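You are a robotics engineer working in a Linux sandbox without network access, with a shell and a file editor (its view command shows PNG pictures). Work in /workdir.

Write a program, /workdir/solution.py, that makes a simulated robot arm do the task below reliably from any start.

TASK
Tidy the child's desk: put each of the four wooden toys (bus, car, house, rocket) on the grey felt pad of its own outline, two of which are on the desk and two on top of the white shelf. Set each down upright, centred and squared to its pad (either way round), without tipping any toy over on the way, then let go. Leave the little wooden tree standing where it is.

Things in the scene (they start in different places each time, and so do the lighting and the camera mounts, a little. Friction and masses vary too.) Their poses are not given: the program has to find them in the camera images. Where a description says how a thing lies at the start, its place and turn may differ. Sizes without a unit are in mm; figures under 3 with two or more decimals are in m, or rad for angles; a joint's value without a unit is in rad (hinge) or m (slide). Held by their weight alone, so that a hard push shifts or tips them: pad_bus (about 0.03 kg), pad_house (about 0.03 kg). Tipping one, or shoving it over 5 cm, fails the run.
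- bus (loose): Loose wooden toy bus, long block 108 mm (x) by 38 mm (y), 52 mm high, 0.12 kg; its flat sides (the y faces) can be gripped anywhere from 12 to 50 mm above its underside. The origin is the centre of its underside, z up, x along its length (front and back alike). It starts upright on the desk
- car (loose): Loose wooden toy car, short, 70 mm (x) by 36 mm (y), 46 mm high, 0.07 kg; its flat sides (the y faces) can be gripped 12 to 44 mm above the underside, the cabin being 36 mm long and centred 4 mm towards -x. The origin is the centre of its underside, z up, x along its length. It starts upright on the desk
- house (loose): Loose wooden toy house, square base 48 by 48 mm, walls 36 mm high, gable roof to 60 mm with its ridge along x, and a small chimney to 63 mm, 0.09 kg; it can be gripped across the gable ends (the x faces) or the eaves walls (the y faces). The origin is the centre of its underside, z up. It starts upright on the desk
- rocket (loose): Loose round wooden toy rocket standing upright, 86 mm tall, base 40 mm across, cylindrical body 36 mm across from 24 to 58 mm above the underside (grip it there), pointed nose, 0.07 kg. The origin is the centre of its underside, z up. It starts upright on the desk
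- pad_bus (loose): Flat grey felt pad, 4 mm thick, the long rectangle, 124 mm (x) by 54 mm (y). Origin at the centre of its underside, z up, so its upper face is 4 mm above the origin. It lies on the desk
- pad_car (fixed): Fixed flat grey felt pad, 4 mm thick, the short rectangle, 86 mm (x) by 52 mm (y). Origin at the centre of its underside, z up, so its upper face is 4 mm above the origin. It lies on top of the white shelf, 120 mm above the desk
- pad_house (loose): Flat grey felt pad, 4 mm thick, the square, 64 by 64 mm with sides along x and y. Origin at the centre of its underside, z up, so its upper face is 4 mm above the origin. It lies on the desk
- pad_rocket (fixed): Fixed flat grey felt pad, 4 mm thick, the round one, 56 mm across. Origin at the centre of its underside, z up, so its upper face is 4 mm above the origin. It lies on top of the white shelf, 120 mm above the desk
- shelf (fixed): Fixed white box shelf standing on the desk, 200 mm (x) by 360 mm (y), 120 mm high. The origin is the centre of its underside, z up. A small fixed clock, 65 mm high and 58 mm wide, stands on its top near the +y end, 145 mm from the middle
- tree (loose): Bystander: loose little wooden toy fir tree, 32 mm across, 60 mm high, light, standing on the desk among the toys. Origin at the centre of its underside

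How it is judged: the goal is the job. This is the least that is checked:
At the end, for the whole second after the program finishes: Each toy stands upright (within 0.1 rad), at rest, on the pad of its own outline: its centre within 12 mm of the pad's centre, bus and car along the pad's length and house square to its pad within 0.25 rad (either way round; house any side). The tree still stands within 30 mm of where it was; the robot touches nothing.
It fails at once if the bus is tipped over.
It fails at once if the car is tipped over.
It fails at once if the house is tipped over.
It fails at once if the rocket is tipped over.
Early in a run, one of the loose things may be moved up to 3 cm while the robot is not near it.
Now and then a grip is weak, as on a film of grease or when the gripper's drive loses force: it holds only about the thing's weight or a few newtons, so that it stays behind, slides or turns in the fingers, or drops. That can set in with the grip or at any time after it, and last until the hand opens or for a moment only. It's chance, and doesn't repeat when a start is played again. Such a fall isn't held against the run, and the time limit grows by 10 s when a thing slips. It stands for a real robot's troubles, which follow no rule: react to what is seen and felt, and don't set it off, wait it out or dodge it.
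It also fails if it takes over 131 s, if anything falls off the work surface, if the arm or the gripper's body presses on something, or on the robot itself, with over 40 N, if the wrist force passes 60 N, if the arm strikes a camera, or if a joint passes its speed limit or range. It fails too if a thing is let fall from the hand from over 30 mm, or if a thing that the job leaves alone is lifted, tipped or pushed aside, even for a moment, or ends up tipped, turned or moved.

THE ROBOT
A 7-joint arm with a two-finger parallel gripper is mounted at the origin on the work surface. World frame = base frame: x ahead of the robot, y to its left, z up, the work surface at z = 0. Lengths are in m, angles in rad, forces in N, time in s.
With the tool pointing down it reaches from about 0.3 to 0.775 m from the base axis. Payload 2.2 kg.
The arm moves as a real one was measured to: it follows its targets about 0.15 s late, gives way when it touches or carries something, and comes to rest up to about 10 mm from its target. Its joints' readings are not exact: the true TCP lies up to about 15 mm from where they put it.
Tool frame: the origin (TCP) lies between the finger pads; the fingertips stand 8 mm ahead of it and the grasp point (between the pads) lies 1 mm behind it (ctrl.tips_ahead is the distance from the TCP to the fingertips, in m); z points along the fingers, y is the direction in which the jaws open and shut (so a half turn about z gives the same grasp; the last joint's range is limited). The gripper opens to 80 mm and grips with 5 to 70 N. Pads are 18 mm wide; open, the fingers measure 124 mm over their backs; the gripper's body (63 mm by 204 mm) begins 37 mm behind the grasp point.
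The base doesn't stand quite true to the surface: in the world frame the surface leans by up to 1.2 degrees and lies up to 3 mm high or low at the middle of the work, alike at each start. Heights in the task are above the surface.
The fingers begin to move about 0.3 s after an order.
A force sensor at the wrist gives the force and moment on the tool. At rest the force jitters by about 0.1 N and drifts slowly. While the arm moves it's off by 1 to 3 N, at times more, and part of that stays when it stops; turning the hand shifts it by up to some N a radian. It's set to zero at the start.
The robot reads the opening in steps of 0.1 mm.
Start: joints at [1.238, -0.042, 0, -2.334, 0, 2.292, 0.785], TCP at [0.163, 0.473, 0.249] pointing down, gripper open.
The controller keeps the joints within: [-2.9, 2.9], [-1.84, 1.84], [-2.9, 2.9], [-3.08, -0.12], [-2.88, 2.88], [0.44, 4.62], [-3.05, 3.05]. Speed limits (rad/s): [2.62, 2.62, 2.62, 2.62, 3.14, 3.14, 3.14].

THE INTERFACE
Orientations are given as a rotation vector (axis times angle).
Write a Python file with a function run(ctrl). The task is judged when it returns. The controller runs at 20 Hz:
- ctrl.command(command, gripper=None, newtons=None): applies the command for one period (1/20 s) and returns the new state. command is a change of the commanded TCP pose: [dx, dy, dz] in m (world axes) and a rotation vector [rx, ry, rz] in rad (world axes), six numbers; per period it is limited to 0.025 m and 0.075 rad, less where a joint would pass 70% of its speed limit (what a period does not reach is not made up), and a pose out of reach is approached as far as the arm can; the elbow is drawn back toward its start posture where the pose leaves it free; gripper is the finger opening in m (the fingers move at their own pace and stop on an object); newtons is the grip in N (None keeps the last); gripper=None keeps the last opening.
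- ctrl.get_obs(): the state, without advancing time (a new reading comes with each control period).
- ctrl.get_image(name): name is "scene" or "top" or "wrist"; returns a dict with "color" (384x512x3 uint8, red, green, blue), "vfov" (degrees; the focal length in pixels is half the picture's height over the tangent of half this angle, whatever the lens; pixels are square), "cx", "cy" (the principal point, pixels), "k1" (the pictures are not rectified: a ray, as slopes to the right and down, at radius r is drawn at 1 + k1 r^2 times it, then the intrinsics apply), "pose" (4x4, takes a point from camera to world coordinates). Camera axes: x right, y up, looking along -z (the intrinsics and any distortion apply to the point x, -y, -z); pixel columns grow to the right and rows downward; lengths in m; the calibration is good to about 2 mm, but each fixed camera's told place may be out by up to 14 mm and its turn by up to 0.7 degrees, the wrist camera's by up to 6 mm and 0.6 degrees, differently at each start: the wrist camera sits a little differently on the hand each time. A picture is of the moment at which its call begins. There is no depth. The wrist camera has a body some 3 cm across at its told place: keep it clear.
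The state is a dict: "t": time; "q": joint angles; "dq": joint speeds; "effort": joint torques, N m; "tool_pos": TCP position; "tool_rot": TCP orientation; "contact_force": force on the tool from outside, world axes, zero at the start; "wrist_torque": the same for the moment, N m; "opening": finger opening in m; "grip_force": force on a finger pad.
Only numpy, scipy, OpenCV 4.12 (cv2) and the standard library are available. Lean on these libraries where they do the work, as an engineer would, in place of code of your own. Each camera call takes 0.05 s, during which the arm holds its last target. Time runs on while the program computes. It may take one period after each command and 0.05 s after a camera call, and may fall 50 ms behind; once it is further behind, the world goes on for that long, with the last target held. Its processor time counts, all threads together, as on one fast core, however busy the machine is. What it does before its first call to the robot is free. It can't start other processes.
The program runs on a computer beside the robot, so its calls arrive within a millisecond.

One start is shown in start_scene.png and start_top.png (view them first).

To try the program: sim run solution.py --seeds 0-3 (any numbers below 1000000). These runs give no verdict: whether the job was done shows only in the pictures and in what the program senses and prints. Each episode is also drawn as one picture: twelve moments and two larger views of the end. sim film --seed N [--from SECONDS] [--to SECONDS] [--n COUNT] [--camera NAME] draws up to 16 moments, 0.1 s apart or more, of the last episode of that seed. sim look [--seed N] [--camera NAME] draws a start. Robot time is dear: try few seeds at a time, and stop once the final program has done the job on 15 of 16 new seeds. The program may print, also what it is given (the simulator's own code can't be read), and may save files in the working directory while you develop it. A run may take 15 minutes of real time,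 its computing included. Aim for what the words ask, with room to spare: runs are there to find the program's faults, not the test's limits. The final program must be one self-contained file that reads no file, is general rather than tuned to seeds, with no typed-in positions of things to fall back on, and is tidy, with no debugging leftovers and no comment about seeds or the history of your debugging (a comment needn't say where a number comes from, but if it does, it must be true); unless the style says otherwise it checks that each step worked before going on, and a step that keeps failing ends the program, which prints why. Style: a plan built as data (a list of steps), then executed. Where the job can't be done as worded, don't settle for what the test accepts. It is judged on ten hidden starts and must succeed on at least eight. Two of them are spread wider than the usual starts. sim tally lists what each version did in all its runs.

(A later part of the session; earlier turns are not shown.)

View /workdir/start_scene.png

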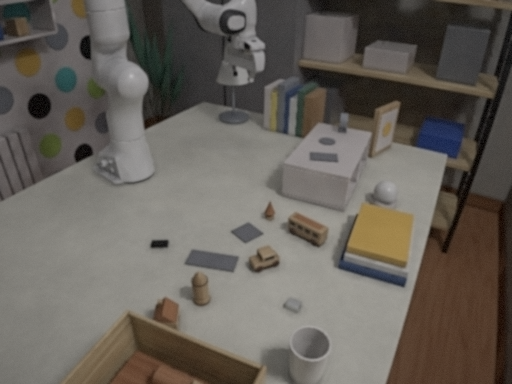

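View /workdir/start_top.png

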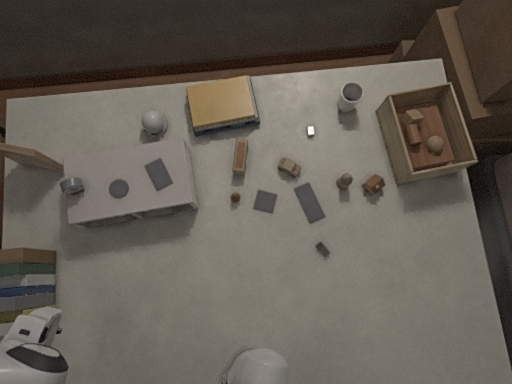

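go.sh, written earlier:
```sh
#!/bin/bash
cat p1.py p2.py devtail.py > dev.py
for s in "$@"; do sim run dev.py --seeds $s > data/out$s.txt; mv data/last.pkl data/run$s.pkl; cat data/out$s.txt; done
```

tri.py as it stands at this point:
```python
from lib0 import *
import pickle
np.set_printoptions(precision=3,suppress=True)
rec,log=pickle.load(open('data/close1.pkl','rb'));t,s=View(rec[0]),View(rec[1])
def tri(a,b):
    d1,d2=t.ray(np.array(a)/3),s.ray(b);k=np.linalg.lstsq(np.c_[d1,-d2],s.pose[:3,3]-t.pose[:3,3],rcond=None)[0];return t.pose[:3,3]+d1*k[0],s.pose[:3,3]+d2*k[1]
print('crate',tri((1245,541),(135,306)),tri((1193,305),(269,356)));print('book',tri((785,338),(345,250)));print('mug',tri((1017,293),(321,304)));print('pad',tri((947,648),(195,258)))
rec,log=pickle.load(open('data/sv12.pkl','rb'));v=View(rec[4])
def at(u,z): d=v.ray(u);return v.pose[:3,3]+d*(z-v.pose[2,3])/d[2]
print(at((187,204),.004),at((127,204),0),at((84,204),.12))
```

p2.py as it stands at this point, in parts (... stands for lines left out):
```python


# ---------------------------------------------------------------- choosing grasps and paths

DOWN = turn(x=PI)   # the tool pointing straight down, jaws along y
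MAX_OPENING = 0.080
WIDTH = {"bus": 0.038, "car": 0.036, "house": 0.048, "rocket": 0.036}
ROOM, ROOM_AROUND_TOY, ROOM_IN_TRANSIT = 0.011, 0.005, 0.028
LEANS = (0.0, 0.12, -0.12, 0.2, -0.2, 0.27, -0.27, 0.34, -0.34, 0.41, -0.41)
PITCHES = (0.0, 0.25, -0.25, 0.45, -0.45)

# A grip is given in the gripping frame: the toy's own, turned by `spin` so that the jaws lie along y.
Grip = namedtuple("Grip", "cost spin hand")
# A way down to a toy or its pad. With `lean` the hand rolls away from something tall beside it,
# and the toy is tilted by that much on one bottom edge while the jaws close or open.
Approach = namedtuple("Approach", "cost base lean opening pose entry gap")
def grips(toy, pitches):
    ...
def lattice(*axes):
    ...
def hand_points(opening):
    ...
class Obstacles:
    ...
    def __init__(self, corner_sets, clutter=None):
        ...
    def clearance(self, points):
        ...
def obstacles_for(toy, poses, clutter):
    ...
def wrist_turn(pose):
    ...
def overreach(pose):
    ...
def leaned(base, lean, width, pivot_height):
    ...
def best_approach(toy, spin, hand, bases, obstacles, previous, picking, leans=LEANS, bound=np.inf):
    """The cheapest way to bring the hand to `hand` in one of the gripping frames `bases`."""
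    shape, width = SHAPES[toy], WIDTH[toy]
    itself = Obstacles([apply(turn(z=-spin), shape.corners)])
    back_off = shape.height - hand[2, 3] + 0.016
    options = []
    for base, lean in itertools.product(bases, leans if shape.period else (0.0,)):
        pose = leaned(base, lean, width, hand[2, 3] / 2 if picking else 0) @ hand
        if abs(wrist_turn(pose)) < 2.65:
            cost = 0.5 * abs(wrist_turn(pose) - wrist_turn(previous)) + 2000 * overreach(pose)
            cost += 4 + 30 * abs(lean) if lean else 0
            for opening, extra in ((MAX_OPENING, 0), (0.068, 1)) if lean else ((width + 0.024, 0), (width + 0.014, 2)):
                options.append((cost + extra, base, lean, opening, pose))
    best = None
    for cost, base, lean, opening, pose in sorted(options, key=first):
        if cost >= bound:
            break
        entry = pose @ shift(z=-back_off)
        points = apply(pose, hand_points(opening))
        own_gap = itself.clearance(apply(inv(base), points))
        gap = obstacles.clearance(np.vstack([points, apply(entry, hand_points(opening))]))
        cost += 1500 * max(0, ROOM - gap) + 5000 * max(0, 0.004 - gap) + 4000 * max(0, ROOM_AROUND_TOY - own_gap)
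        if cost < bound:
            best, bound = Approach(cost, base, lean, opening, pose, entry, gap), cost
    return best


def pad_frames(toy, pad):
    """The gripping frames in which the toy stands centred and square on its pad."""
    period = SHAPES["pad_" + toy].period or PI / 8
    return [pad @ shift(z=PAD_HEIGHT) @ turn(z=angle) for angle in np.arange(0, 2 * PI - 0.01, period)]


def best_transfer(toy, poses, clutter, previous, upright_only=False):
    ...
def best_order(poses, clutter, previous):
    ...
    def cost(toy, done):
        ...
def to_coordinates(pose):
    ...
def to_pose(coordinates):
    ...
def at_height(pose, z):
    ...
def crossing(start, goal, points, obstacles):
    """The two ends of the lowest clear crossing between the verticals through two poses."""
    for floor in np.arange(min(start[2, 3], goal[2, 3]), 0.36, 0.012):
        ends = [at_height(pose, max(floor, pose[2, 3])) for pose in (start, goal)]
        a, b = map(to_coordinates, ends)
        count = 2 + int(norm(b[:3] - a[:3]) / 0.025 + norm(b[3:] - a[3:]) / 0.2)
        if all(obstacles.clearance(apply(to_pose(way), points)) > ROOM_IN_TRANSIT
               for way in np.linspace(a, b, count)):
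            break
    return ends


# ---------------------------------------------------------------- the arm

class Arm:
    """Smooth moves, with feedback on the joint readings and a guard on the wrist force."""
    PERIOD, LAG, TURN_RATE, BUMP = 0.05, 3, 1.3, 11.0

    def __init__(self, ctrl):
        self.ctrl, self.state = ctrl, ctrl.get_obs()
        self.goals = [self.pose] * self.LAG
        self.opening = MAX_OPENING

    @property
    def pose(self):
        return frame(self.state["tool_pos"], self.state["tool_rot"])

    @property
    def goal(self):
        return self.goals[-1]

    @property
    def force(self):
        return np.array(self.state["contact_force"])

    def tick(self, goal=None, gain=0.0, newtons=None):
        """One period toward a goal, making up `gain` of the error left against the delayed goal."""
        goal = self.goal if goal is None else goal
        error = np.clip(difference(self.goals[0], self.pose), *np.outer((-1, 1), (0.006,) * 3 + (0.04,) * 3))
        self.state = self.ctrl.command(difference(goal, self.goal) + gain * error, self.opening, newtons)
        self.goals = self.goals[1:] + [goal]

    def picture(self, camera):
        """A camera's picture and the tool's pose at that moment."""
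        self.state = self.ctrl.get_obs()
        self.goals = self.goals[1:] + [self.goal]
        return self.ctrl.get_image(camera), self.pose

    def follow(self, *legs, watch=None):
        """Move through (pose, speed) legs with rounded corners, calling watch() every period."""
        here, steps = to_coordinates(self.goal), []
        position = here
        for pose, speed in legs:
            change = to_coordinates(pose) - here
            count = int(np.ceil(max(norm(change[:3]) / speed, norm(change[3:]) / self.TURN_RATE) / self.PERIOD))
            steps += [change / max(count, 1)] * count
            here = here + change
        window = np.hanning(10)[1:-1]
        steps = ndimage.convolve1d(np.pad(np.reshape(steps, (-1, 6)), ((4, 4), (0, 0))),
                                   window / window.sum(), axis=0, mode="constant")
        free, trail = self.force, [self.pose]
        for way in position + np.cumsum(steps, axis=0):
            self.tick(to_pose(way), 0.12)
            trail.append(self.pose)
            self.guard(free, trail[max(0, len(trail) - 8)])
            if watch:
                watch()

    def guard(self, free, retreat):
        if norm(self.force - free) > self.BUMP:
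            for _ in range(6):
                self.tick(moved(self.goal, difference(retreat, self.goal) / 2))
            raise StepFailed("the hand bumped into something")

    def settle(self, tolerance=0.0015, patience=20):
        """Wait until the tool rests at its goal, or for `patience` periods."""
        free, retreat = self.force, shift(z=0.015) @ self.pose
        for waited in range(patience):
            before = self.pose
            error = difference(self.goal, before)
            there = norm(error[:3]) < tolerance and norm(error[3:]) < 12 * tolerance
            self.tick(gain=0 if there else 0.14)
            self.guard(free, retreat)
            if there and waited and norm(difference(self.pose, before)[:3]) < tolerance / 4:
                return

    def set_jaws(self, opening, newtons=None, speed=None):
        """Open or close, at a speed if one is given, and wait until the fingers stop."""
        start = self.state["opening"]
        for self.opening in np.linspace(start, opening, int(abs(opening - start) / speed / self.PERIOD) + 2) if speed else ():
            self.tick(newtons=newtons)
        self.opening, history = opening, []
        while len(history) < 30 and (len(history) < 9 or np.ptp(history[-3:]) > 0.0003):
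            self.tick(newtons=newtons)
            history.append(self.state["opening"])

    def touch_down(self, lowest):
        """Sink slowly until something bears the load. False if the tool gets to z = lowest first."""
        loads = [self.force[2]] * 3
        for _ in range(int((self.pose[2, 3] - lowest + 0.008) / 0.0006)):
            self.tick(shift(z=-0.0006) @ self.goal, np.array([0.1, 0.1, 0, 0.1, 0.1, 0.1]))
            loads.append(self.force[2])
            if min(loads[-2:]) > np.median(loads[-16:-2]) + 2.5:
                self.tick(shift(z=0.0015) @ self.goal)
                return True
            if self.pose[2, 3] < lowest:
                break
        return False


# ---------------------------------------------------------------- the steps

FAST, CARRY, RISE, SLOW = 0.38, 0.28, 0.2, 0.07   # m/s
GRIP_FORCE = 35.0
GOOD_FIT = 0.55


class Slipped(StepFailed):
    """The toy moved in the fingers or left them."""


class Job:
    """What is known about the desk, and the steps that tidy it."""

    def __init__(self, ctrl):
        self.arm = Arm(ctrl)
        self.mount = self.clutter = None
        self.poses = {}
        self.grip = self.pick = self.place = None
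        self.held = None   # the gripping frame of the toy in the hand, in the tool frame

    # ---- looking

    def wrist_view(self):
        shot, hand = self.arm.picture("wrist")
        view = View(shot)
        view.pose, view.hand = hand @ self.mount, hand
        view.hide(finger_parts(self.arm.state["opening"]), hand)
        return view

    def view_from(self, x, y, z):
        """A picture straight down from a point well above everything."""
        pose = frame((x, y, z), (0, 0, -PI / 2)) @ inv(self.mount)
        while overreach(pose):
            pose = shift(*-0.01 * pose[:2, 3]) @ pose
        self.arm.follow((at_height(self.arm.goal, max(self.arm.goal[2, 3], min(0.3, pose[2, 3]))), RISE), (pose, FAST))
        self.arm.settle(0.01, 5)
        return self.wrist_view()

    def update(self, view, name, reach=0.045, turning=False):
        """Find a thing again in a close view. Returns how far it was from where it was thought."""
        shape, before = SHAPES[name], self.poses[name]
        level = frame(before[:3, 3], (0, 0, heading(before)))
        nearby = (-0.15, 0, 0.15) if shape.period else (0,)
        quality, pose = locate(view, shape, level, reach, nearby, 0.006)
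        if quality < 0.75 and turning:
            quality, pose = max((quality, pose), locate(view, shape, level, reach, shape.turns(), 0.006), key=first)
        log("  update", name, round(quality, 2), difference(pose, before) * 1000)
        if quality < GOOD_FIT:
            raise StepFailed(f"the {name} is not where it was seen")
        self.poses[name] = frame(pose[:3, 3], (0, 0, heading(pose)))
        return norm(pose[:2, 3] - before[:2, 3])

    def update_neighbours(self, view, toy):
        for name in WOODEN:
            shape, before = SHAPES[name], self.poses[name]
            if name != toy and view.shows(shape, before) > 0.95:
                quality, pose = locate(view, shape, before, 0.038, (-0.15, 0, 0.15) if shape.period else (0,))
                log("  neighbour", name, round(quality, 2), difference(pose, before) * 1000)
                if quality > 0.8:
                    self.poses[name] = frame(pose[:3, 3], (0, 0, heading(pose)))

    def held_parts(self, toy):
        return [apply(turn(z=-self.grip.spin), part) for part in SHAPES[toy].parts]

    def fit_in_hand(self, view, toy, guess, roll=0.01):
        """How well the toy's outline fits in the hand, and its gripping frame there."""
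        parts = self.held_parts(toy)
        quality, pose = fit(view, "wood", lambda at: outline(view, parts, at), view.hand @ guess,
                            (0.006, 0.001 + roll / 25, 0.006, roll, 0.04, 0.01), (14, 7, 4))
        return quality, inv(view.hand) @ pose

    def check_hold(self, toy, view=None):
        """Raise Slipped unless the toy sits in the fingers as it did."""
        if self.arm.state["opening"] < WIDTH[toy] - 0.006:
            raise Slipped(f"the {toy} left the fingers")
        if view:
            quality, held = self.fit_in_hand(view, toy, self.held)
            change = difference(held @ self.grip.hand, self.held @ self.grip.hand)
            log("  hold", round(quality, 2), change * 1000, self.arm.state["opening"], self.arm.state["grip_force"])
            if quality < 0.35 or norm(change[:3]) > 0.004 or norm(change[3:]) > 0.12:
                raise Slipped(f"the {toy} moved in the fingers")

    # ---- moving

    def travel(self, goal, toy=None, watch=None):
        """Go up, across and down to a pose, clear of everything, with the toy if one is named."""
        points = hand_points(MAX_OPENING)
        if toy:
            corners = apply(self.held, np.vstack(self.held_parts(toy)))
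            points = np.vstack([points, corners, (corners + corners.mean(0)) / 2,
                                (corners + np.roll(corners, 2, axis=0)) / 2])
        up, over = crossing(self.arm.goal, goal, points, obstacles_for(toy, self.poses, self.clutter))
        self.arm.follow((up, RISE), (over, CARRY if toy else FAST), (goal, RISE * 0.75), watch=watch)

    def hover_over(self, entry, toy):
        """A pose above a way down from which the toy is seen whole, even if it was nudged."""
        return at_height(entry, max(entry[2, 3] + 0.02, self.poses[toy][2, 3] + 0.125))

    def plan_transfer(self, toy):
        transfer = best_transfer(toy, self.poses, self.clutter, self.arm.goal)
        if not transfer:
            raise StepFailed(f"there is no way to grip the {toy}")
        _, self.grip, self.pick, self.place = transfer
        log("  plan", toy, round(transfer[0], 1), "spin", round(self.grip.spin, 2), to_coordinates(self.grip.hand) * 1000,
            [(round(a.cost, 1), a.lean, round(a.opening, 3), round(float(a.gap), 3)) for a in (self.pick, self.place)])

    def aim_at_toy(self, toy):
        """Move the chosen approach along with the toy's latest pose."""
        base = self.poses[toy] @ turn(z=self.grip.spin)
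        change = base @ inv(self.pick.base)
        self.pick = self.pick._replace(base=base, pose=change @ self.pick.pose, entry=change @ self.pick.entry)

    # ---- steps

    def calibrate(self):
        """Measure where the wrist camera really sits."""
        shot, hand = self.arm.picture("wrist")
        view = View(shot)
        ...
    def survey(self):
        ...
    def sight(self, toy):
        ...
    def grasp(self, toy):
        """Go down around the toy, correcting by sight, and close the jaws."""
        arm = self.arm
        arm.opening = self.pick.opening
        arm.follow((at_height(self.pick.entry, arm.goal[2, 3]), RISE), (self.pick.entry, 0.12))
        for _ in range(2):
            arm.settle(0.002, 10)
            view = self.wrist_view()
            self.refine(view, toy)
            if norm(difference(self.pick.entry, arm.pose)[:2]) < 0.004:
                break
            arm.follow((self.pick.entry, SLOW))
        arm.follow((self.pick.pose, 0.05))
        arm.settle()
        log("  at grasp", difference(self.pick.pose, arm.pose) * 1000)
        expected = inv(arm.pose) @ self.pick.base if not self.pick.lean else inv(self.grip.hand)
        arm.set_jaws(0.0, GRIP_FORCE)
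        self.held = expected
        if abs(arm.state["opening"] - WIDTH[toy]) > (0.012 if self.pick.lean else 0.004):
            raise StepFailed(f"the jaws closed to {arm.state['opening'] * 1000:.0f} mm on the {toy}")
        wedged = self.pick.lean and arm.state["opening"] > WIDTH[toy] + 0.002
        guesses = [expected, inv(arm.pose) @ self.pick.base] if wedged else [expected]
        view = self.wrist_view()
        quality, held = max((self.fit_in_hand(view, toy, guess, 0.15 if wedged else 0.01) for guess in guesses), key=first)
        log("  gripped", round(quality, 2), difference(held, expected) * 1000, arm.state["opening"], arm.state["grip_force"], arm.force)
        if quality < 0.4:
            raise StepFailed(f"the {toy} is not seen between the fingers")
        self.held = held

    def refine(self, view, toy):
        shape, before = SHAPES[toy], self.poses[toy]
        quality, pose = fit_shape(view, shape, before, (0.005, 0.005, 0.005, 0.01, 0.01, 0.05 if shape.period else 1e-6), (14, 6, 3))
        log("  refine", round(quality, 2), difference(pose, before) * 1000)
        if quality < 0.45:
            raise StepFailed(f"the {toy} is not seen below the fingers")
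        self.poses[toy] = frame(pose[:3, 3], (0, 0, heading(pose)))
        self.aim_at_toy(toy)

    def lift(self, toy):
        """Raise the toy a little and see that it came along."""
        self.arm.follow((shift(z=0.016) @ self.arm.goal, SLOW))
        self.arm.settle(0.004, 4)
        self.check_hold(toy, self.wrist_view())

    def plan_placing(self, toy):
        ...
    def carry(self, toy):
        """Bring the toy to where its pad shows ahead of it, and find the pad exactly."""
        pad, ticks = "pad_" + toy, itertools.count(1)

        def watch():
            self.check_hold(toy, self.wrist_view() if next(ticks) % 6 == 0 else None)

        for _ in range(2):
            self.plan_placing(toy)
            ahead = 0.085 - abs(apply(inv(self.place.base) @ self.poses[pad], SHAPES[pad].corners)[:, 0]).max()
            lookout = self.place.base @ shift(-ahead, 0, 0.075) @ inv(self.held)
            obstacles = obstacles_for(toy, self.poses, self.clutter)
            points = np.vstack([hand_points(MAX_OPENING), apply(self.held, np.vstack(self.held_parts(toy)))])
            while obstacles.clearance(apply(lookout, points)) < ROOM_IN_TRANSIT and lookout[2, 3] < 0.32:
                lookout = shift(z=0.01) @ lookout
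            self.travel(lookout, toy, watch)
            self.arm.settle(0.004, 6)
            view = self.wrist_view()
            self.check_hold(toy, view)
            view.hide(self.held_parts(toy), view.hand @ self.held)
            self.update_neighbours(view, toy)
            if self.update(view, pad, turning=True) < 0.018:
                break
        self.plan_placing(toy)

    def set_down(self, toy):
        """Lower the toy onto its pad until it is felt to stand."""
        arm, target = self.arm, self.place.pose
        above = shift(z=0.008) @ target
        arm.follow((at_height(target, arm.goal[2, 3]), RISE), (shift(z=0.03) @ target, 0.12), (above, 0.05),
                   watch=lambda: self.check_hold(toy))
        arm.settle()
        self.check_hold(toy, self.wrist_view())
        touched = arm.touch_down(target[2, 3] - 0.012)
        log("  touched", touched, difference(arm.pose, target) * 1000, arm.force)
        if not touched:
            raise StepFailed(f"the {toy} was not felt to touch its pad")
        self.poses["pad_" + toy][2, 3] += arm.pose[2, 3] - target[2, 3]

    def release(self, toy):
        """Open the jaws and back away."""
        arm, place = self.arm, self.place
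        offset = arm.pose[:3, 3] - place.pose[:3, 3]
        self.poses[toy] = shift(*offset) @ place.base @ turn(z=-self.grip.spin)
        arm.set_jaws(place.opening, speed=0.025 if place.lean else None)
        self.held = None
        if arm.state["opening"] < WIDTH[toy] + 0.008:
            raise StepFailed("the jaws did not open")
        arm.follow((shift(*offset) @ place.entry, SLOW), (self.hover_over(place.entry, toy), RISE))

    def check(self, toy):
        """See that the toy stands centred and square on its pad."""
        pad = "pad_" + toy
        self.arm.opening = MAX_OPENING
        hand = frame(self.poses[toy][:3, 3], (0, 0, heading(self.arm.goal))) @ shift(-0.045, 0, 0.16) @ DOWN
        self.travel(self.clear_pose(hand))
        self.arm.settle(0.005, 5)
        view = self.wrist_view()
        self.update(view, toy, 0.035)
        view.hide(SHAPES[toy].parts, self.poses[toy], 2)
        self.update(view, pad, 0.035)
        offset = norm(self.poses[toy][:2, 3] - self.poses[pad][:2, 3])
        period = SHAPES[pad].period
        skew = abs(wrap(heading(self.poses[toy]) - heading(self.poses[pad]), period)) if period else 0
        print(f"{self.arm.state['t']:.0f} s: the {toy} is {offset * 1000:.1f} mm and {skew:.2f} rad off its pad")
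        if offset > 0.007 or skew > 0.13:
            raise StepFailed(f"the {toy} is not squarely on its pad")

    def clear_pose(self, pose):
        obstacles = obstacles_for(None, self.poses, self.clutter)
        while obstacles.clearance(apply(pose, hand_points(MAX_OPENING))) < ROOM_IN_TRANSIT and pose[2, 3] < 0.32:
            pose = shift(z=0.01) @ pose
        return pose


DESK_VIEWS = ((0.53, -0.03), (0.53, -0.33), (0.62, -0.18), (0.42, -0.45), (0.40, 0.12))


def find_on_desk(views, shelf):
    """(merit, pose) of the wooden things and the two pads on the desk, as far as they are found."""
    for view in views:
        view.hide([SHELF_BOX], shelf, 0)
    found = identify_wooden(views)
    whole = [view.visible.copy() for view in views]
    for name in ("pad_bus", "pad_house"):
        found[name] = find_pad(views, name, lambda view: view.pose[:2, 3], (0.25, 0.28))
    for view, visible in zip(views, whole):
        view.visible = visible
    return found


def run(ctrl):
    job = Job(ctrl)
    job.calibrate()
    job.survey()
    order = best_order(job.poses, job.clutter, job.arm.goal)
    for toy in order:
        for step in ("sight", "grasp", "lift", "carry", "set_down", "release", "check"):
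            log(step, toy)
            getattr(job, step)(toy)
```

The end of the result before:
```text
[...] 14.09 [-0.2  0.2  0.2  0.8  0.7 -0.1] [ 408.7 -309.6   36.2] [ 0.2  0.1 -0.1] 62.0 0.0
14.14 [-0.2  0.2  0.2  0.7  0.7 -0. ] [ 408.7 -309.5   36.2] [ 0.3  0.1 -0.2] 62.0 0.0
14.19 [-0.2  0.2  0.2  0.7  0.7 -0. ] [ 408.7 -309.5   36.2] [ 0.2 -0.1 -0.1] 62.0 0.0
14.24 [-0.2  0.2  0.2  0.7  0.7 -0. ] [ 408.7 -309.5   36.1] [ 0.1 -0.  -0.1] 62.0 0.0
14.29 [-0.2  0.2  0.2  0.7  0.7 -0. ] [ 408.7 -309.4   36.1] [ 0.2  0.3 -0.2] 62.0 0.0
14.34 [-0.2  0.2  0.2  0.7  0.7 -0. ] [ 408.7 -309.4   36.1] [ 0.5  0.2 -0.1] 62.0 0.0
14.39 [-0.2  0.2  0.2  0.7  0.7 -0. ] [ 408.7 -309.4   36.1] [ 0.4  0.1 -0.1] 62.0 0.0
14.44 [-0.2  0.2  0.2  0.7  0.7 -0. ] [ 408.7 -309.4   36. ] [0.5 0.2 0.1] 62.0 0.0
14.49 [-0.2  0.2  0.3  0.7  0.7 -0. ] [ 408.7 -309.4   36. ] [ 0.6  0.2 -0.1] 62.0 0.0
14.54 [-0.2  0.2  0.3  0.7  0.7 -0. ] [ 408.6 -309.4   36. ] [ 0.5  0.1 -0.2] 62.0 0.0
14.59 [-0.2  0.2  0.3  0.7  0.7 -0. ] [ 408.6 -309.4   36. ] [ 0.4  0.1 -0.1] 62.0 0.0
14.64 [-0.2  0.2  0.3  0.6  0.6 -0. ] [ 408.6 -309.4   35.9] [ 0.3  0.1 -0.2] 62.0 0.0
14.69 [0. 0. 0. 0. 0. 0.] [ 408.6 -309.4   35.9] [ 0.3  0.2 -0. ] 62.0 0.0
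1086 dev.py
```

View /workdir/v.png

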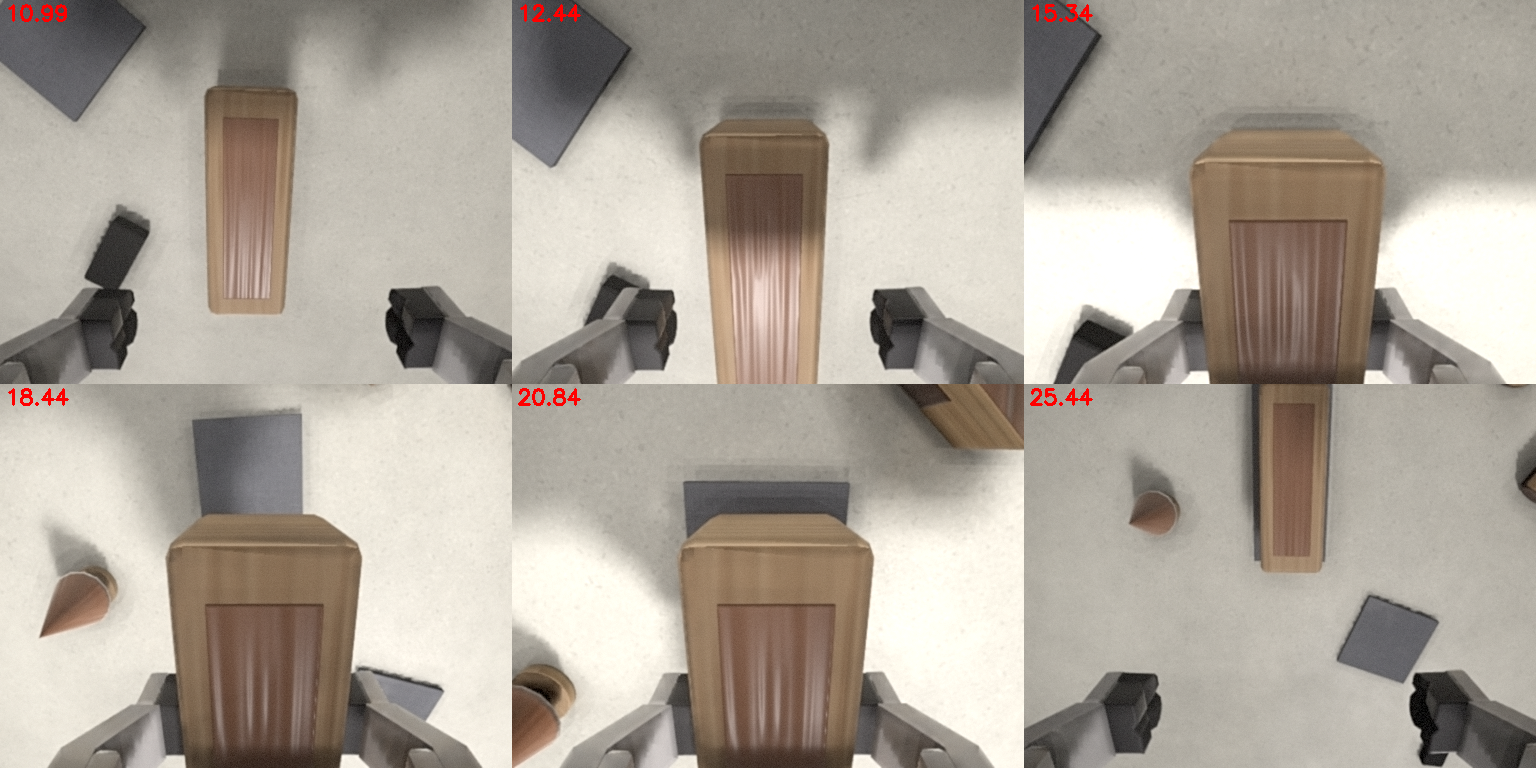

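```bash
cd /workdir; python3 - <<'E'
import pickle,numpy as np
rec,log=pickle.load(open('data/sv12.pkl','rb'))
# lag from the open-loop probe: time at which each move is half done
t=np.array([l['t'] for l in log]);y=np.array([l['tool_pos'][1] for l in log])
gaps=np.where(np.diff(t)>.07)[0]+1
for a,b,mid in zip(np.r_[0,gaps],np.r_[gaps,len(t)],(.361,.115,-.15)):
    n=b-a-6;print(np.interp(-mid,-y[a:b],np.arange(1,b-a+1))-n/2)
E
python3 - <<'E'
s=open('/workdir/p2.py').read()
def rep(a,b,cnt=1):
    global s
    assert a in s,a
    s=s.replace(a,b)
rep("ROOM, ROOM_AROUND_TOY, ROOM_IN_TRANSIT = 0.011,","ROOM, ROOM_AROUND_TOY, ROOM_IN_TRANSIT = 0.010,")
rep("0.34, -0.34, 0.41, -0.41)","0.33, -0.33, 0.39, -0.39)")
rep("cost += 4 + 30 * abs(lean) if lean else 0","cost += 5 + 100 * lean ** 2 if lean else 0")
rep('''        free, trail = self.force, [self.pose]
        for way in position + np.cumsum(steps, axis=0):
            self.tick(to_pose(way), 0.12)''','''        free, trail = self.force, [self.pose]
        for way in position + np.cumsum(steps, axis=0):
            self.tick(to_pose(way), self.STEER)''')
rep('''    PERIOD, LAG, TURN_RATE, BUMP = 0.05, 3, 1.3, 11.0
''','''    PERIOD, LAG, TURN_RATE, BUMP = 0.05, 3, 1.3, 11.0
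    # No feedback on height while moving: friction then leaves a descent short, never too deep.
    STEER = np.array([0.12, 0.12, 0, 0.12, 0.12, 0.12])
''')
a=s.index("    def settle(");b=s.index("    def set_jaws")
s=s[:a]+'''    def settle(self, tolerance=0.002, patience=16):
        """Wait until the tool rests at its goal, or for `patience` periods."""
        free, retreat = self.force, shift(z=0.015) @ self.pose
        for waited in range(patience):
            before = self.pose
            error = difference(self.goal, before)
            gain = 0.15 * (abs(error) > np.repeat((tolerance / 2, 6 * tolerance), 3))
            self.tick(gain=gain if waited else 0)
            self.guard(free, retreat)
            there = norm(error[:3]) < tolerance and norm(error[3:]) < 12 * tolerance
            if there and waited and norm(difference(self.pose, before)[:3]) < tolerance / 4:
                return

'''+s[b:]
a=s.index("    def set_jaws");b=s.index("# ---------------------------------------------------------------- the steps")
s=s[:a]+'''    def set_jaws(self, opening, newtons=None, speed=np.inf):
        """Open or close, no faster than a speed, and wait until the fingers stop."""
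        start = self.state["opening"]
        for target in np.linspace(start, opening, int(abs(opening - start) / speed / self.PERIOD) + 2)[1:]:
            self.opening = target
            self.tick(newtons=newtons)
        history = []
        while len(history) < 30 and (len(history) < 9 or np.ptp(history[-3:]) > 0.0003):
            self.tick()
            history.append(self.state["opening"])

    def touch_down(self, expected, beyond=0.012):
        """Sink, slowly near the expected tool height, until something bears the load."""
        loads, self.goals = [self.force[2]] * 3, self.goals[-1:] * self.LAG
        for _ in range(90):
            gap = self.pose[2, 3] - expected
            if gap < -beyond:
                break
            self.tick(shift(z=-np.clip(0.1 * gap, 0.0007, 0.003)) @ self.goal, self.STEER)
            loads.append(self.force[2])
            if min(loads[-2:]) > np.median(loads[-16:-2]) + 2.5:
                self.tick(shift(z=0.002) @ self.goal)
                return True
        return False

    def rebase(self):
        """Take the present height as the goal, so that a move from here starts without a jump."""
        self.goals = [at_height(self.goal, self.pose[2, 3])] * self.LAG


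'''+s[b:]
rep("                self.tick(shift(z=0.002) @ self.goal)\n                return True\n        return False\n",
    "                self.tick(shift(z=0.002) @ self.goal)\n                self.rebase()\n                return True\n        self.rebase()\n        return False\n")
a=s.index("    def set_down(");b=s.index("    def clear_pose")
s=s[:a]+'''    def set_down(self, toy):
        """Lower the toy onto its pad, with a last look on the way, until it is felt to stand."""
        arm, pad = self.arm, "pad_" + toy
        arm.follow((at_height(self.place.pose, arm.goal[2, 3]), RISE), (shift(z=0.028) @ self.place.pose, 0.12),
                   watch=self.watcher(toy))
        view = self.wrist_view()
        self.check_hold(toy, view)
        view.hide(self.held_parts(toy), view.hand @ self.held)
        before = self.poses[pad]
        self.refine(view, pad, 0.002)
        self.place = carried_along(self.place, self.poses[pad] @ inv(before))
        self.lower(toy)
        self.poses[pad] = at_height(self.poses[pad], self.place.base[2, 3] - PAD_HEIGHT)

    def lower(self, toy):
        arm, target = self.arm, self.place.pose
        arm.follow((shift(z=0.014) @ target, 0.06))
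        touched = arm.touch_down(target[2, 3] + 0.003, 0.015)
        log("  touched", touched, difference(arm.pose, target) * 1000, arm.force)
        if not touched or arm.pose[2, 3] > target[2, 3] + 0.014:
            self.check_hold(toy, self.wrist_view())
            raise StepFailed(f"the {toy} was not felt to touch down where it should")
        self.place = carried_along(self.place, shift(*arm.pose[:3, 3] - target[:3, 3]))

    def release(self, toy):
        """Open the jaws and back away."""
        arm, place = self.arm, self.place
        self.poses[toy] = place.base @ turn(z=-self.grip.spin)
        arm.set_jaws(place.opening, speed=0.025 if place.lean else np.inf)
        if arm.state["opening"] < WIDTH[toy] + 0.008:
            raise StepFailed("the jaws did not open")
        self.held = None
        arm.follow((place.entry, SLOW), (self.hover_over(place.entry, toy), RISE))

    def check(self, toy):
        """See that the toy stands centred and square on its pad."""
        pad = "pad_" + toy
        self.arm.opening = MAX_OPENING
        views = [base @ shift(z=0.14) @ DOWN for base in pad_frames(toy, self.poses[pad])]
        self.travel(self.raised_clear(min(views, key=lambda pose: abs(wrist_turn(pose) - wrist_turn(self.arm.goal) * 0.9))))
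        self.arm.settle(0.005, 4)
        view = self.wrist_view()
        self.update(view, toy, 0.035)
        view.hide(SHAPES[toy].parts, self.poses[toy], 1)
        self.refine(view, pad, 0.002)
        offset = norm(self.poses[toy][:2, 3] - self.poses[pad][:2, 3])
        period = SHAPES[pad].period
        skew = abs(wrap(heading(self.poses[toy]) - heading(self.poses[pad]), period)) if period else 0
        print(f"{self.arm.state['t']:.0f} s: the {toy} is {offset * 1000:.1f} mm and {skew:.2f} rad off its pad")
        if offset > 0.007 or skew > 0.13:
            raise StepFailed(f"the {toy} is not squarely on its pad")

    def recover(self, toy):
        """After a failed step: put the toy down if it is still held, or else find it again."""
        arm = self.arm
        if self.held is not None and self.find_in_hand(toy):
            self.place = self.parking_place(toy)
            if arm.goal[2, 3] > self.place.pose[2, 3] + 0.03:
                arm.follow((at_height(self.place.pose, arm.goal[2, 3]), CARRY), (shift(z=0.03) @ self.place.pose, RISE))
            self.lower(toy)
            self.release(toy)
            return
        lost_at = arm.pose[:2, 3] if self.held is not None else self.poses[toy][:2, 3]
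        self.held = None
        arm.set_jaws(max(arm.opening, self.pick.opening))
        arm.follow((arm.goal @ shift(z=-0.04), SLOW))
        arm.opening = MAX_OPENING
        self.find_again(toy, lost_at)

    def find_in_hand(self, toy):
        """Fit the toy anew between the fingers, however it has slid or turned there."""
        if self.arm.state["opening"] < WIDTH[toy] - 0.006:
            return False
        view = self.wrist_view()
        guesses = [shift(z=slide) @ turn(y=angle) @ self.held
                   for slide in (0, 0.008, 0.016, 0.024) for angle in (0, -0.25, 0.25, -0.55, 0.55)]
        best = 0, self.held
        for guess in guesses:
            best = max(best, self.fit_in_hand(view, toy, guess, pitch=0.15), key=first)
            if best[0] > 0.85:
                break
        log("  found in hand", round(best[0], 2), difference(best[1], self.held) * 1000)
        self.held = best[1]
        return True

    def parking_place(self, toy):
        """The nearest free level place for the toy in the hand."""
        base = self.arm.goal @ self.held
        obstacles = obstacles_for(toy, self.poses, self.clutter)
        corners = np.vstack(self.held_parts(toy))
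        footprint = np.vstack([corners, corners * (0.5, 1, 1), corners * (0, 1, 1)]) * (1, 1, 0)
        pads = Obstacles([apply(self.poses["pad_" + name], SHAPES["pad_" + name].corners) for name in TOYS])
        spots = [self.pick.base, self.place.base]
        for x, y in lattice(range(-120, 121, 30), range(-120, 121, 30)) + base[:2, 3]:
            local = abs(apply(inv(self.poses["shelf"]), (x, y, 0)))
            z = self.poses["shelf"][2, 3] + SHELF_HEIGHT if local[0] < 0.05 and local[1] < 0.13 else self.pick.base[2, 3]
            spot = frame((x, y, z), (0, 0, heading(base)))
            points = apply(spot, footprint) + (0, 0, 0.002)
            if (z < base[2, 3] and 0.36 < np.hypot(x, y) < 0.72 and pads.clearance(points) > 0.012
                    and obstacles.clearance(points + (0, 0, 0.025)) > 0.018):
                spots.append(spot)
        for spot in sorted(spots, key=lambda spot: norm(spot[:2, 3] - base[:2, 3])):
            known = spot is self.pick.base or spot is self.place.base
            place = best_approach(toy, self.grip.spin, inv(self.held), [spot], obstacles, self.arm.goal, False,
                                  LEANS if known else (0.0,))
            if place and (known or place.gap > ROOM):
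                return place
        raise StepFailed(f"there is nowhere to put the {toy} down")

    def find_again(self, toy, near):
        view = self.view_from(*near, 0.5)
        raise StepFailed("lost")

'''+s[b:]
rep("def clear_pose(self, pose):","def raised_clear(self, pose):")
a=s.index("    def refine(");b=s.index("    def lift(")
s=s[:a]+s[b:]
a=s.index("    def aim_at_toy");b=s.index("    # ---- steps")
s=s[:a]+s[b:]
rep('''    def update_neighbours''','''    def refine(self, view, name, spread):
        """Correct a thing's pose a little from what shows of it. False if too little does."""
        shape, before = SHAPES[name], self.poses[name]
        quality, pose = fit_shape(view, shape, before, (0.005, 0.005, spread, 0.01, 0.01, 0.03 if shape.period else 1e-6), (14, 6, 3))
        log("  refine", name, round(quality, 2), difference(pose, before) * 1000)
        if quality > GOOD_FIT:
            self.poses[name] = frame(pose[:3, 3], (0, 0, heading(pose)))
        return quality > GOOD_FIT

    def update_neighbours''')
rep('''            arm.settle(0.002, 10)
            view = self.wrist_view()
            self.refine(view, toy)
''','''            arm.settle(0.003, 6)
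            before = self.poses[toy]
            if not self.refine(self.wrist_view(), toy, 0.005):
                raise StepFailed(f"the {toy} is not seen below the fingers")
            self.pick = carried_along(self.pick, self.poses[toy] @ inv(before))
''')
rep('''def pad_frames''','''def carried_along(approach, change):
    return approach._replace(base=change @ approach.base, pose=change @ approach.pose, entry=change @ approach.entry)


def pad_frames''')
rep('''        pad, ticks = "pad_" + toy, itertools.count(1)

        def watch():
            self.check_hold(toy, self.wrist_view() if next(ticks) % 6 == 0 else None)

''','''        pad = "pad_" + toy
''')
rep("self.travel(lookout, toy, watch)","self.travel(lookout, toy, self.watcher(toy))")
rep('''    # ---- moving
''','''    def watcher(self, toy):
        """A check of the hold for every period of a move: always by feel, and often by sight."""
        periods = itertools.count(1)
        return lambda: self.check_hold(toy, self.wrist_view() if next(periods) % 6 == 0 else None)

    # ---- moving
''')
rep("guess, roll=0.01):","guess, roll=0.01, pitch=0.03):");rep("roll, 0.04, 0.01)","roll, pitch, 0.01)")
rep('log("  hold"','if quality < .7 or norm(change[:3]) > .0015 or self.arm.state["grip_force"] < 30: log("  hold"')
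rep("self.arm.follow((shift(z=0.016) @ self.arm.goal, SLOW))","self.arm.follow((shift(z=0.024) @ self.arm.goal, SLOW))")
a=s.index("def run(ctrl)")
s=s[:a]+'''# ---------------------------------------------------------------- the plan

Step = namedtuple("Step", "action toy", defaults=[None])
TRANSFER = ("sight", "grasp", "lift", "carry", "set_down", "release", "check")
ATTEMPTS = 4


def transfer(toy):
    return [Step(action, toy) for action in TRANSFER]


def execute(job, plan):
    """Carry out the steps in turn. A toy whose step fails is recovered and its transfer begun again."""
    failures = Counter()
    while plan:
        step, *plan = plan
        log(*step)
        try:
            getattr(job, step.action)(*filter(None, [step.toy]))
        except StepFailed as reason:
            print(f"{job.arm.state['t']:.0f} s: {step.action} failed: {reason}")
            failures[step.toy] += 1
            if failures[step.toy] >= ATTEMPTS:
                print(f"Stopping after {ATTEMPTS} failures: {reason}")
                return False
            if step.toy:
                plan = list(itertools.dropwhile(lambda later: later.toy == step.toy, plan))
                plan = [Step("recover", step.toy)] * (step.action != "check") + transfer(step.toy) + plan
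            else:
                plan = [step] + plan
    return True


def run(ctrl):
    job = Job(ctrl)
    if execute(job, [Step("calibrate"), Step("survey")]):
        order = best_order(job.poses, job.clutter, job.arm.goal)
        if execute(job, [step for toy in order for step in transfer(toy)]):
            print("All four toys stand on their pads.")
'''
open('/workdir/p2.py','w').write(s)
E
./go.sh 12
```

```text
3.2500527304751863
2.7598880560029873
2.8131655578942443
seed 12: stopped at 127.00 s: the program stopped with an error, or used up its computing time (127.0 s, 5.8 s of it while the program computed)
  peaks (forces smoothed over 0.04 s; joint_speed as a share of its limit): {'wrist_N': 4.53, 'joint_speed': 0.66}
  printed:
    0.0 calibrate None
    0.1 survey None
    3.7   shelf 0.9906542056074766 0.9672131147540983 [-4.4 -0.4 -1.9  1.4 -0.7  7.4]
    8.2   found {'pad_car': (0.7, array([416., 244., 133.])), 'pad_rocket': (0.85, array([459., 380., 134.])), 'bus': (0.87, array([601., 135.,   3.])), 'house': (0.95, array([ 467., -406.,    1.])), 'car': (0.77, array([ 511., -183.,    1.])), 'rocket': (0.94, array([ 611., -220.,    2.])), 'tree': (0.86, array([ 537., -120.,    1.])), 'pad_bus': (0.94, array([451.,  69.,   1.])), 'pad_house': (0.97, array([ 484., -289.,    1.]))}
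    9.3 sight bus
    9.6   plan bus 18.7 spin 0 [ -24.     0.    42.  6283.2    0.    -0. ] [(np.float64(0.4), 0.0, 0.062, 0.016), (np.float64(13.1), 0.27, 0.08, 0.011)]
    11.9   update bus 0.97 [-2.   1.8  7.5 -0.9 -0.8  3.5]
    12.1   plan bus 18.2 spin 0 [ -24.     0.    42.  6283.2    0.    -0. ] [(np.float64(0.0), 0.0, 0.062, 0.014), (np.float64(13.1), 0.27, 0.08, 0.011)]
    12.1 grasp bus
    13.4   refine bus 0.97 [-0.4  1.  -0.7 -1.  -2.8  2.3]
    14.9   at grasp [-0.7 -0.6 -0.3 -1.2 -1.3  1.6]
    15.6   gripped 0.91 [ 0.5  0.5 -0.5  1.3  3.1 -6.6] 0.037801 34.90159749984741 [-0.2 -0.1  0.3]
    15.6 lift bus
    16.6 carry bus
    16.6   placing 12.3 0.27 0.08 0.01138290364982461
    20.5   update pad_bus 0.54 [ -23.3   28.7   -0.3    0.4    0.3 1541.2]
    20 s: carry failed: the pad_bus is not where it was seen
    20.5 recover bus
    20.6   found in hand 0.93 [-0.4  0.1 -0.1  1.4 -9.  -0.3]
    23.0   touched True [-0.6 -0.2  5.5 -0.8 -3.9 -0.1] [-1.4 -0.1  3.4]
    26.3 sight bus
    26.6   plan bus 29.7 spin 0 [ 0.  0. 42.  0.  0. -0.] [(np.float64(15.9), 0.33, 0.08, 0.011), (np.float64(12.3), 0.27, 0.08, 0.01)]
    27.5   update bus 0.92 [ 0.9 -2.4  2.4 -6.4 -4.5  0.2]
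    27.8   plan bus 29.7 spin 0 [ 0.  0. 42.  0.  0. -0.] [(np.float64(15.9), 0.33, 0.08, 0.013), (np.float64(12.3), 0.27, 0.08, 0.01)]
    27.8 grasp bus
    29.1   refine bus 0.82 [-0.5  1.2 -0.6 -2.6 -8.8  1.1]
    30.4   at grasp [ 0.4 -0.9 -1.4  4.7  4.3  1.2]
    31.4   gripped 0.89 [   0.2    9.4    1.2 -194.1   12.3    1.6] 0.04017 33.4787150023476 [-0.2  0.8  0.8]
    31.4 lift bus
    32.4 carry bus
    32.4   placing 9.0 0.2 0.08 0.015248530777180774
    33.5   hold 0.81 [ -0.8  -0.9   4.4 -11.2   9.4   3.1] 0.04017 33.43150902474008
    33 s: carry failed: the bus moved in the fingers
    33.5 recover bus
    33.6   found in hand 0.83 [ -0.9  -1.2   5.9  -0.5 -10.1  -3.3]
    36.1   touched True [-0.8 -0.3  3.8 -0.7 -3.4  0.2] [-1.3 -0.2  3.4]
    39.1 sight bus
    39.4   plan bus 29.7 spin 0 [ 0.  0. 42.  0.  0. -0.] [(np.float64(15.9), 0.33, 0.08, 0.011), (np.float64(12.3), 0.27, 0.08, 0.01)]
    40.2   update bus 0.89 [ 1.2 -7.6  4.  -9.4 -7.3 -9.8]
    40.5   plan bus 26.1 spin 0 [ 0.  0. 42.  0.  0. -0.] [(np.float64(12.3), 0.27, 0.08, 0.013), (np.float64(12.3), 0.27, 0.08, 0.01)]
    40.5 grasp bus
    41.8   refine bus 0.84 [ -0.2   1.4  -0.4  -6.3 -10.7   1.8]
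    43.2   at grasp [-1.1 -0.6 -0.9  0.6  1.1 -1.8]
    44.1   gripped 0.76 [-1.6  0.3  6.  -0.9 24.5  2.9] 0.039964 33.67729269703432 [-0.3  0.6  0.5]
    44.1 lift bus
    45.1 carry bus
    45.1   placing 12.3 0.27 0.08 0.011452869257179144
    46.5   update pad_bus 0.98 [-0.6 -0.3 15.6 -0.1 -1.5  7.9]
    46.5   placing 12.3 0.27 0.08 0.011520290465629607
    46.5 set_down bus
    47.5   refine pad_bus 0.97 [ 0.4 -2.7 -4.  -1.4  5.4 -1.9]
    50.3   touched True [ 0.6  0.2 -9.1  1.1 -2.7  0.7] [-1.6  0.1  4.3]
    50.3 release bus
    53.4 check bus
    54.4   update bus 0.95 [  2.7 -11.5   6.8  -2.2  -3.2  -2.9]
    54.4   refine pad_bus 0.97 [0.6 0.7 2.5 0.6 0.1 1.9]
    54 s: the bus is 12.4 mm and 0.00 rad off its pad
    54 s: check failed: the bus is not squarely on its pad
    54.4 sight bus
    54.6   plan bus 22.1 spin 0 [ 0.  0. 31.  0.  0. -0.] [(np.float64(9.0), 0.2, 0.08, 0.012), (np.float64(13.1), 0.27, 0.08, 0.009)]
    55.6   update bus 0.98 [-1.3 -0.1 -1.6  6.  -3.2  6.5]
    55.8   plan bus 22.1 spin 0 [ 0.  0. 31.  0.  0. -0.] [(np.float64(9.0), 0.2, 0.08, 0.012), (np.float64(13.1), 0.27, 0.08, 0.009)]
    55.8 grasp bus
    57.1   refine bus 0.96 [ -0.4   0.2  -1.    1.6 -10.8  -6.5]
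    57.7   refine bus 0.95 [-0.   0.9 -1.1  8.7 -4.   3.9]
    59.0   at grasp [-1.  -0.2 -0.8 -0.4  1.7  1.6]
    59.9   gripped 0.94 [  -1.8    5.9    3.9 -173.9   25.3   -0.7] 0.040993999999999996 31.77200909158273 [-0.4  0.4  0.6]
    59.9 lift bus
    60.9 carry bus
    60.9   placing 9.0 0.2 0.08 0.014841287731855335
    62.1   update pad_bus 0.98 [-1.2  0.5  9.1 -0.  -0.1 -3.4]
    62.1   placing 9.0 0.2 0.08 0.014532637985449376
    62.1 set_down bus
    63.2   hold 0.91 [-0.1  0.2 -1.8  2.   4.7 -1.8] 0.040993999999999996 31.68665027631505
    63.2   hold 0.91 [-0.2  0.2 -1.5 -0.6  5.6 -0.9] 0.040993999999999996 31.68683090229024
    63.2   refine pad_bus 1.0 [ 0.2 -1.8 -3.6 -1.6  5.3  0.9]
    65.6   touched True [ 0.5  0.2 -5.5  1.1 -2.3  0.6] [-0.9  0.1  2.2]
    65.6 release bus
    68.8 check bus
    69.8   update bus 0.92 [ 3.5 -0.8  4.6 -0.4 -3.4 -9.9]
    69.8   refine pad_bus 0.97 [ 1.1  0.8  0.3 -0.  -0.9  2.8]
    70 s: the bus is 3.2 mm and 0.01 rad off its pad
    69.8 sight house
    69.8   plan house 0.5 spin -1.57 [ 0.  0. 32.  0.  0. -0.] [(np.float64(0.5), 0.0, 0.072, 0.046), (np.float64(0.0), 0.0, 0.072, 0.023)]
    71.8   update house 0.95 [ 3.5  4.5  6.1 -0.9  6.5  4.6]
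    71.8   plan house 0.0 spin -1.57 [ 0.  0. 32.  0.  0. -0.] [(np.float64(0.0), 0.0, 0.072, 0.045), (np.float64(0.0), 0.0, 0.072, 0.023)]
    71.8 grasp house
    72.9   refine house 0.95 [ 0.7  1.1 -0.1  1.4  8.1  2.5]
    74.7   at grasp [-0.4  0.4 -0.7  1.4  0.1 -0.4]
    75.5   gripped 1.0 [  0.4   0.3  -1.3   0.2 -12.3   4.1] 0.047792 34.94718197733164 [-0.7  0.5  0.8]
    75.5 lift house
    76.5   hold 1.0 [-0.4 -0.1  4.1  2.9  6.6  7.2] 0.047792 34.99695807695389
    76 s: lift failed: the house moved in the fingers
    76.5 recover house
    76.5   found in hand 1.0 [-0.2 -0.3  4.1  4.1  3.9  7.9]
    78.6   touched True [-0.   0.  -0.3 -0.1  0.7 -0.1] [-1.3  0.9  3.4]
    80.6 sight house
    80.6   plan house 0.0 spin -1.57 [ 0.  0. 32.  0.  0. -0.] [(np.float64(0.0), 0.0, 0.072, 0.046), (np.float64(0.0), 0.0, 0.072, 0.023)]
    81.4   update house 0.96 [-0.9 -1.4  0.5  0.8  7.7  8.4]
    81.4   plan house 0.0 spin -1.57 [ 0.  0. 32.  0.  0. -0.] [(np.float64(0.0), 0.0, 0.072, 0.046), (np.float64(0.0), 0.0, 0.072, 0.023)]
    81.4 grasp house
    82.6   refine house 0.94 [ 0.3  0.6 -0.2  1.7  7.  -5.5]
    84.5   at grasp [ 0.8 -0.7 -1.3  3.1  1.1 -0.1]
    85.2   gripped 1.0 [ 0.9 -0.9 -1.5  2.7 -8.  -1.4] 0.047792 34.94590770453215 [-0.5  0.2  0.3]
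    85.2 lift house
    86.2 carry house
    86.2   placing 0.0 0.0 0.07200000000000001 0.022433752363981152
    87.5   update pad_house 0.99 [ 3.9  5.4  7.5 -2.8 -0.3 16. ]
    87.5   placing 0.0 0.0 0.07200000000000001 0.02070804579387228
    87.5 set_down house
    88.2   hold 1.0 [-0.6  0.1  1.4 -4.1 10.3  1.5] 0.047792 34.941737093031406
    88.6   hold 1.0 [-0.5 -0.   1.5 -5.4 12.2  7.5] 0.047792 34.94164366275072
    88.8   hold 1.0 [-0.5 -0.   1.5 -4.1 17.5  7.2] 0.047792 34.94167026132345
    88.8   refine pad_house 1.0 [ 0.8 -1.1 -1.9 -0.9  0.4 -0.1]
    90.6   touched True [-0.5  0.2  1.2 -3.1 -0.4 -1. ] [-1.2  0.9  3. ]
    90.6 release house
    92.7 check house
    93.4   update house 0.92 [-0.5 -1.5  0.6  1.   8.1  3.2]
    93.4   refine pad_house 0.93 [-0.4 -1.4 -2.2 -0.8  0.   2.3]
    93 s: the house is 0.6 mm and 0.00 rad off its pad
    93.4 sight car
    93.4   plan car 0.7 spin 3.14 [ 0.  0. 27.  0.  0. -0.] [(np.float64(0.0), 0.0, 0.06, 0.015), (np.float64(0.7), 0.0, 0.06, 0.025)]
    94.5   update car 0.76 [-4.9  2.9  2.9  2.8 -4.  12.6]
    94.5   neighbour tree 0.92 [-4.9  4.4  3.2  3.7  4.4 -0. ]
    94.5   plan car 0.7 spin 3.14 [ 0.  0. 27.  0.  0. -0.] [(np.float64(0.0), 0.0, 0.06, 0.016), (np.float64(0.7), 0.0, 0.06, 0.025)]
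    94.5 grasp car
    95.8   refine car 0.85 [  2.3   1.8   2.8  -3.9 -14.8   8.7]
    97.0   at grasp [-1.2  0.6 -1.5  1.6 -1.1 -3.1]
    97.7   gripped 0.95 [-0.1  1.1  1.9  2.8 48.4  5.8] 0.035844 34.988980293273926 [-0.5  0.3 -0.2]
    97.7 lift car
    98.7 carry car
    98.7   placing 0.0 0.0 0.06 0.02751492200104494
    101.9   update pad_car 0.99 [-4.  -2.2  7.  -0.2 -1.5 10. ]
    101.9   placing 0.0 0.0 0.06 0.03454230849363629
    101.9 set_down car
    103.1   refine pad_car 1.0 [ 1.9 -0.3 -2.6  0.3  1.3  1.9]
    105.5   touched True [ 0.4  0.3 -6.9  0.5 -2.2 -0.5] [-1.6 -0.3  4.1]
    105.5 release car
    107.6 check car
    108.3   update car 0.8 [ 3.8 -0.9  1.7 -1.8 -3.8 14.6]
    108.3   refine pad_car 1.0 [-1.3 -2.2 -3.6  0.4 -0.8 -3.8]
    108 s: the car is 5.7 mm and 0.02 rad off its padTraceback (most recent call last):
      File "/workdir/dev.py", line 1198, in run
        pickle.dump((spy.rec, spy.log), open('data/last.pkl', 'wb'))
        ~~~~~~~~~~~^^^^^^^^^^^^^^^^^^^^^^^^^^^^^^^^^^^^^^^^^^^^^^^^^
    OSError: [Errno 27] File too large
    
    108.3 sight rocket
    108.4   plan rocket 3.1 spin 5.5 [  0.   0.  54.   0. 250.  -0.] [(np.float64(0.1), 0.0, 0.06, 0.036), (np.float64(0.1), 0.0, 0.06, 0.025)]
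    110.7   update rocket 0.88 [ 2.7  4.7  4.2 -7.7  0.9 -0. ]
    110.7   neighbour tree 0.97 [ 1.2 -4.8  3.3 -5.1  3.3  0. ]
    110.8   plan rocket 3.1 spin 5.5 [  0.   0.  54.   0. 250.  -0.] [(np.float64(0.0), 0.0, 0.06, 0.04), (np.float64(0.1), 0.0, 0.06, 0.025)]
    110.8 grasp rocket
    111.8   refine rocket 0.87 [  0.5   0.3   0.2 -10.5  -1.1  -0. ]
    114.0   at grasp [ 0.8 -0.7  0.5  2.6  3.1  0.2]
    114.7   gripped 0.89 [-2.2  0.6  2.3 -4.9 19.8  1.4] 0.035019999999999996 34.99115579528734 [0.  0.4 0.1]
    114.7 lift rocket
    115.7 carry rocket
    115.7   placing 0.0 0.0 0.06 0.024207328020417807
    117.5   hold 0.74 [-1.7  0.2  1.4 -4.6 28.5  0. ] 0.035019999999999996 34.98774620471522
    120.2   update pad_rocket 0.82 [ 1.9 -1.2  7.7 -3.8 -2.3 -0. ]
    120.2   placing 0.0 0.0 0.06 0.02589868838518533
    120.2 set_down rocket
    121.2   hold 0.82 [-1.4  0.   1.1 -5.4  7.3  1.6] 0.035019999999999996 34.987771863816306
    121.5   hold 0.8 [-2.3  0.2  1.8 -7.2 26.   1.4] 0.035019999999999996 34.988050317624584
    121.5   refine pad_rocket 0.89 [-1.8 -2.3 -6.7 11.5  3.1 -0. ]
    124.0   touched True [-1.5 -1.3 -4.6  1.5 -2.1 -0.5] [-1.  -0.8  3.3]
    124.0 release rocket
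    126.1 check rocket
    127.0   update rocket 0.84 [  3.6   1.6   3.3   4.5 -10.9  -0. ]
    127.0   refine pad_rocket 1.0 [-1.5  0.2 -0.2 -0.4  1.  -0. ]
    127 s: the rocket is 3.6 mm and 0.00 rad off its pad
    All four toys stand on their pads.
    END 127.0
seed 12 drawn, picture: /workdir/pics/film_10_12.png
1 run
```

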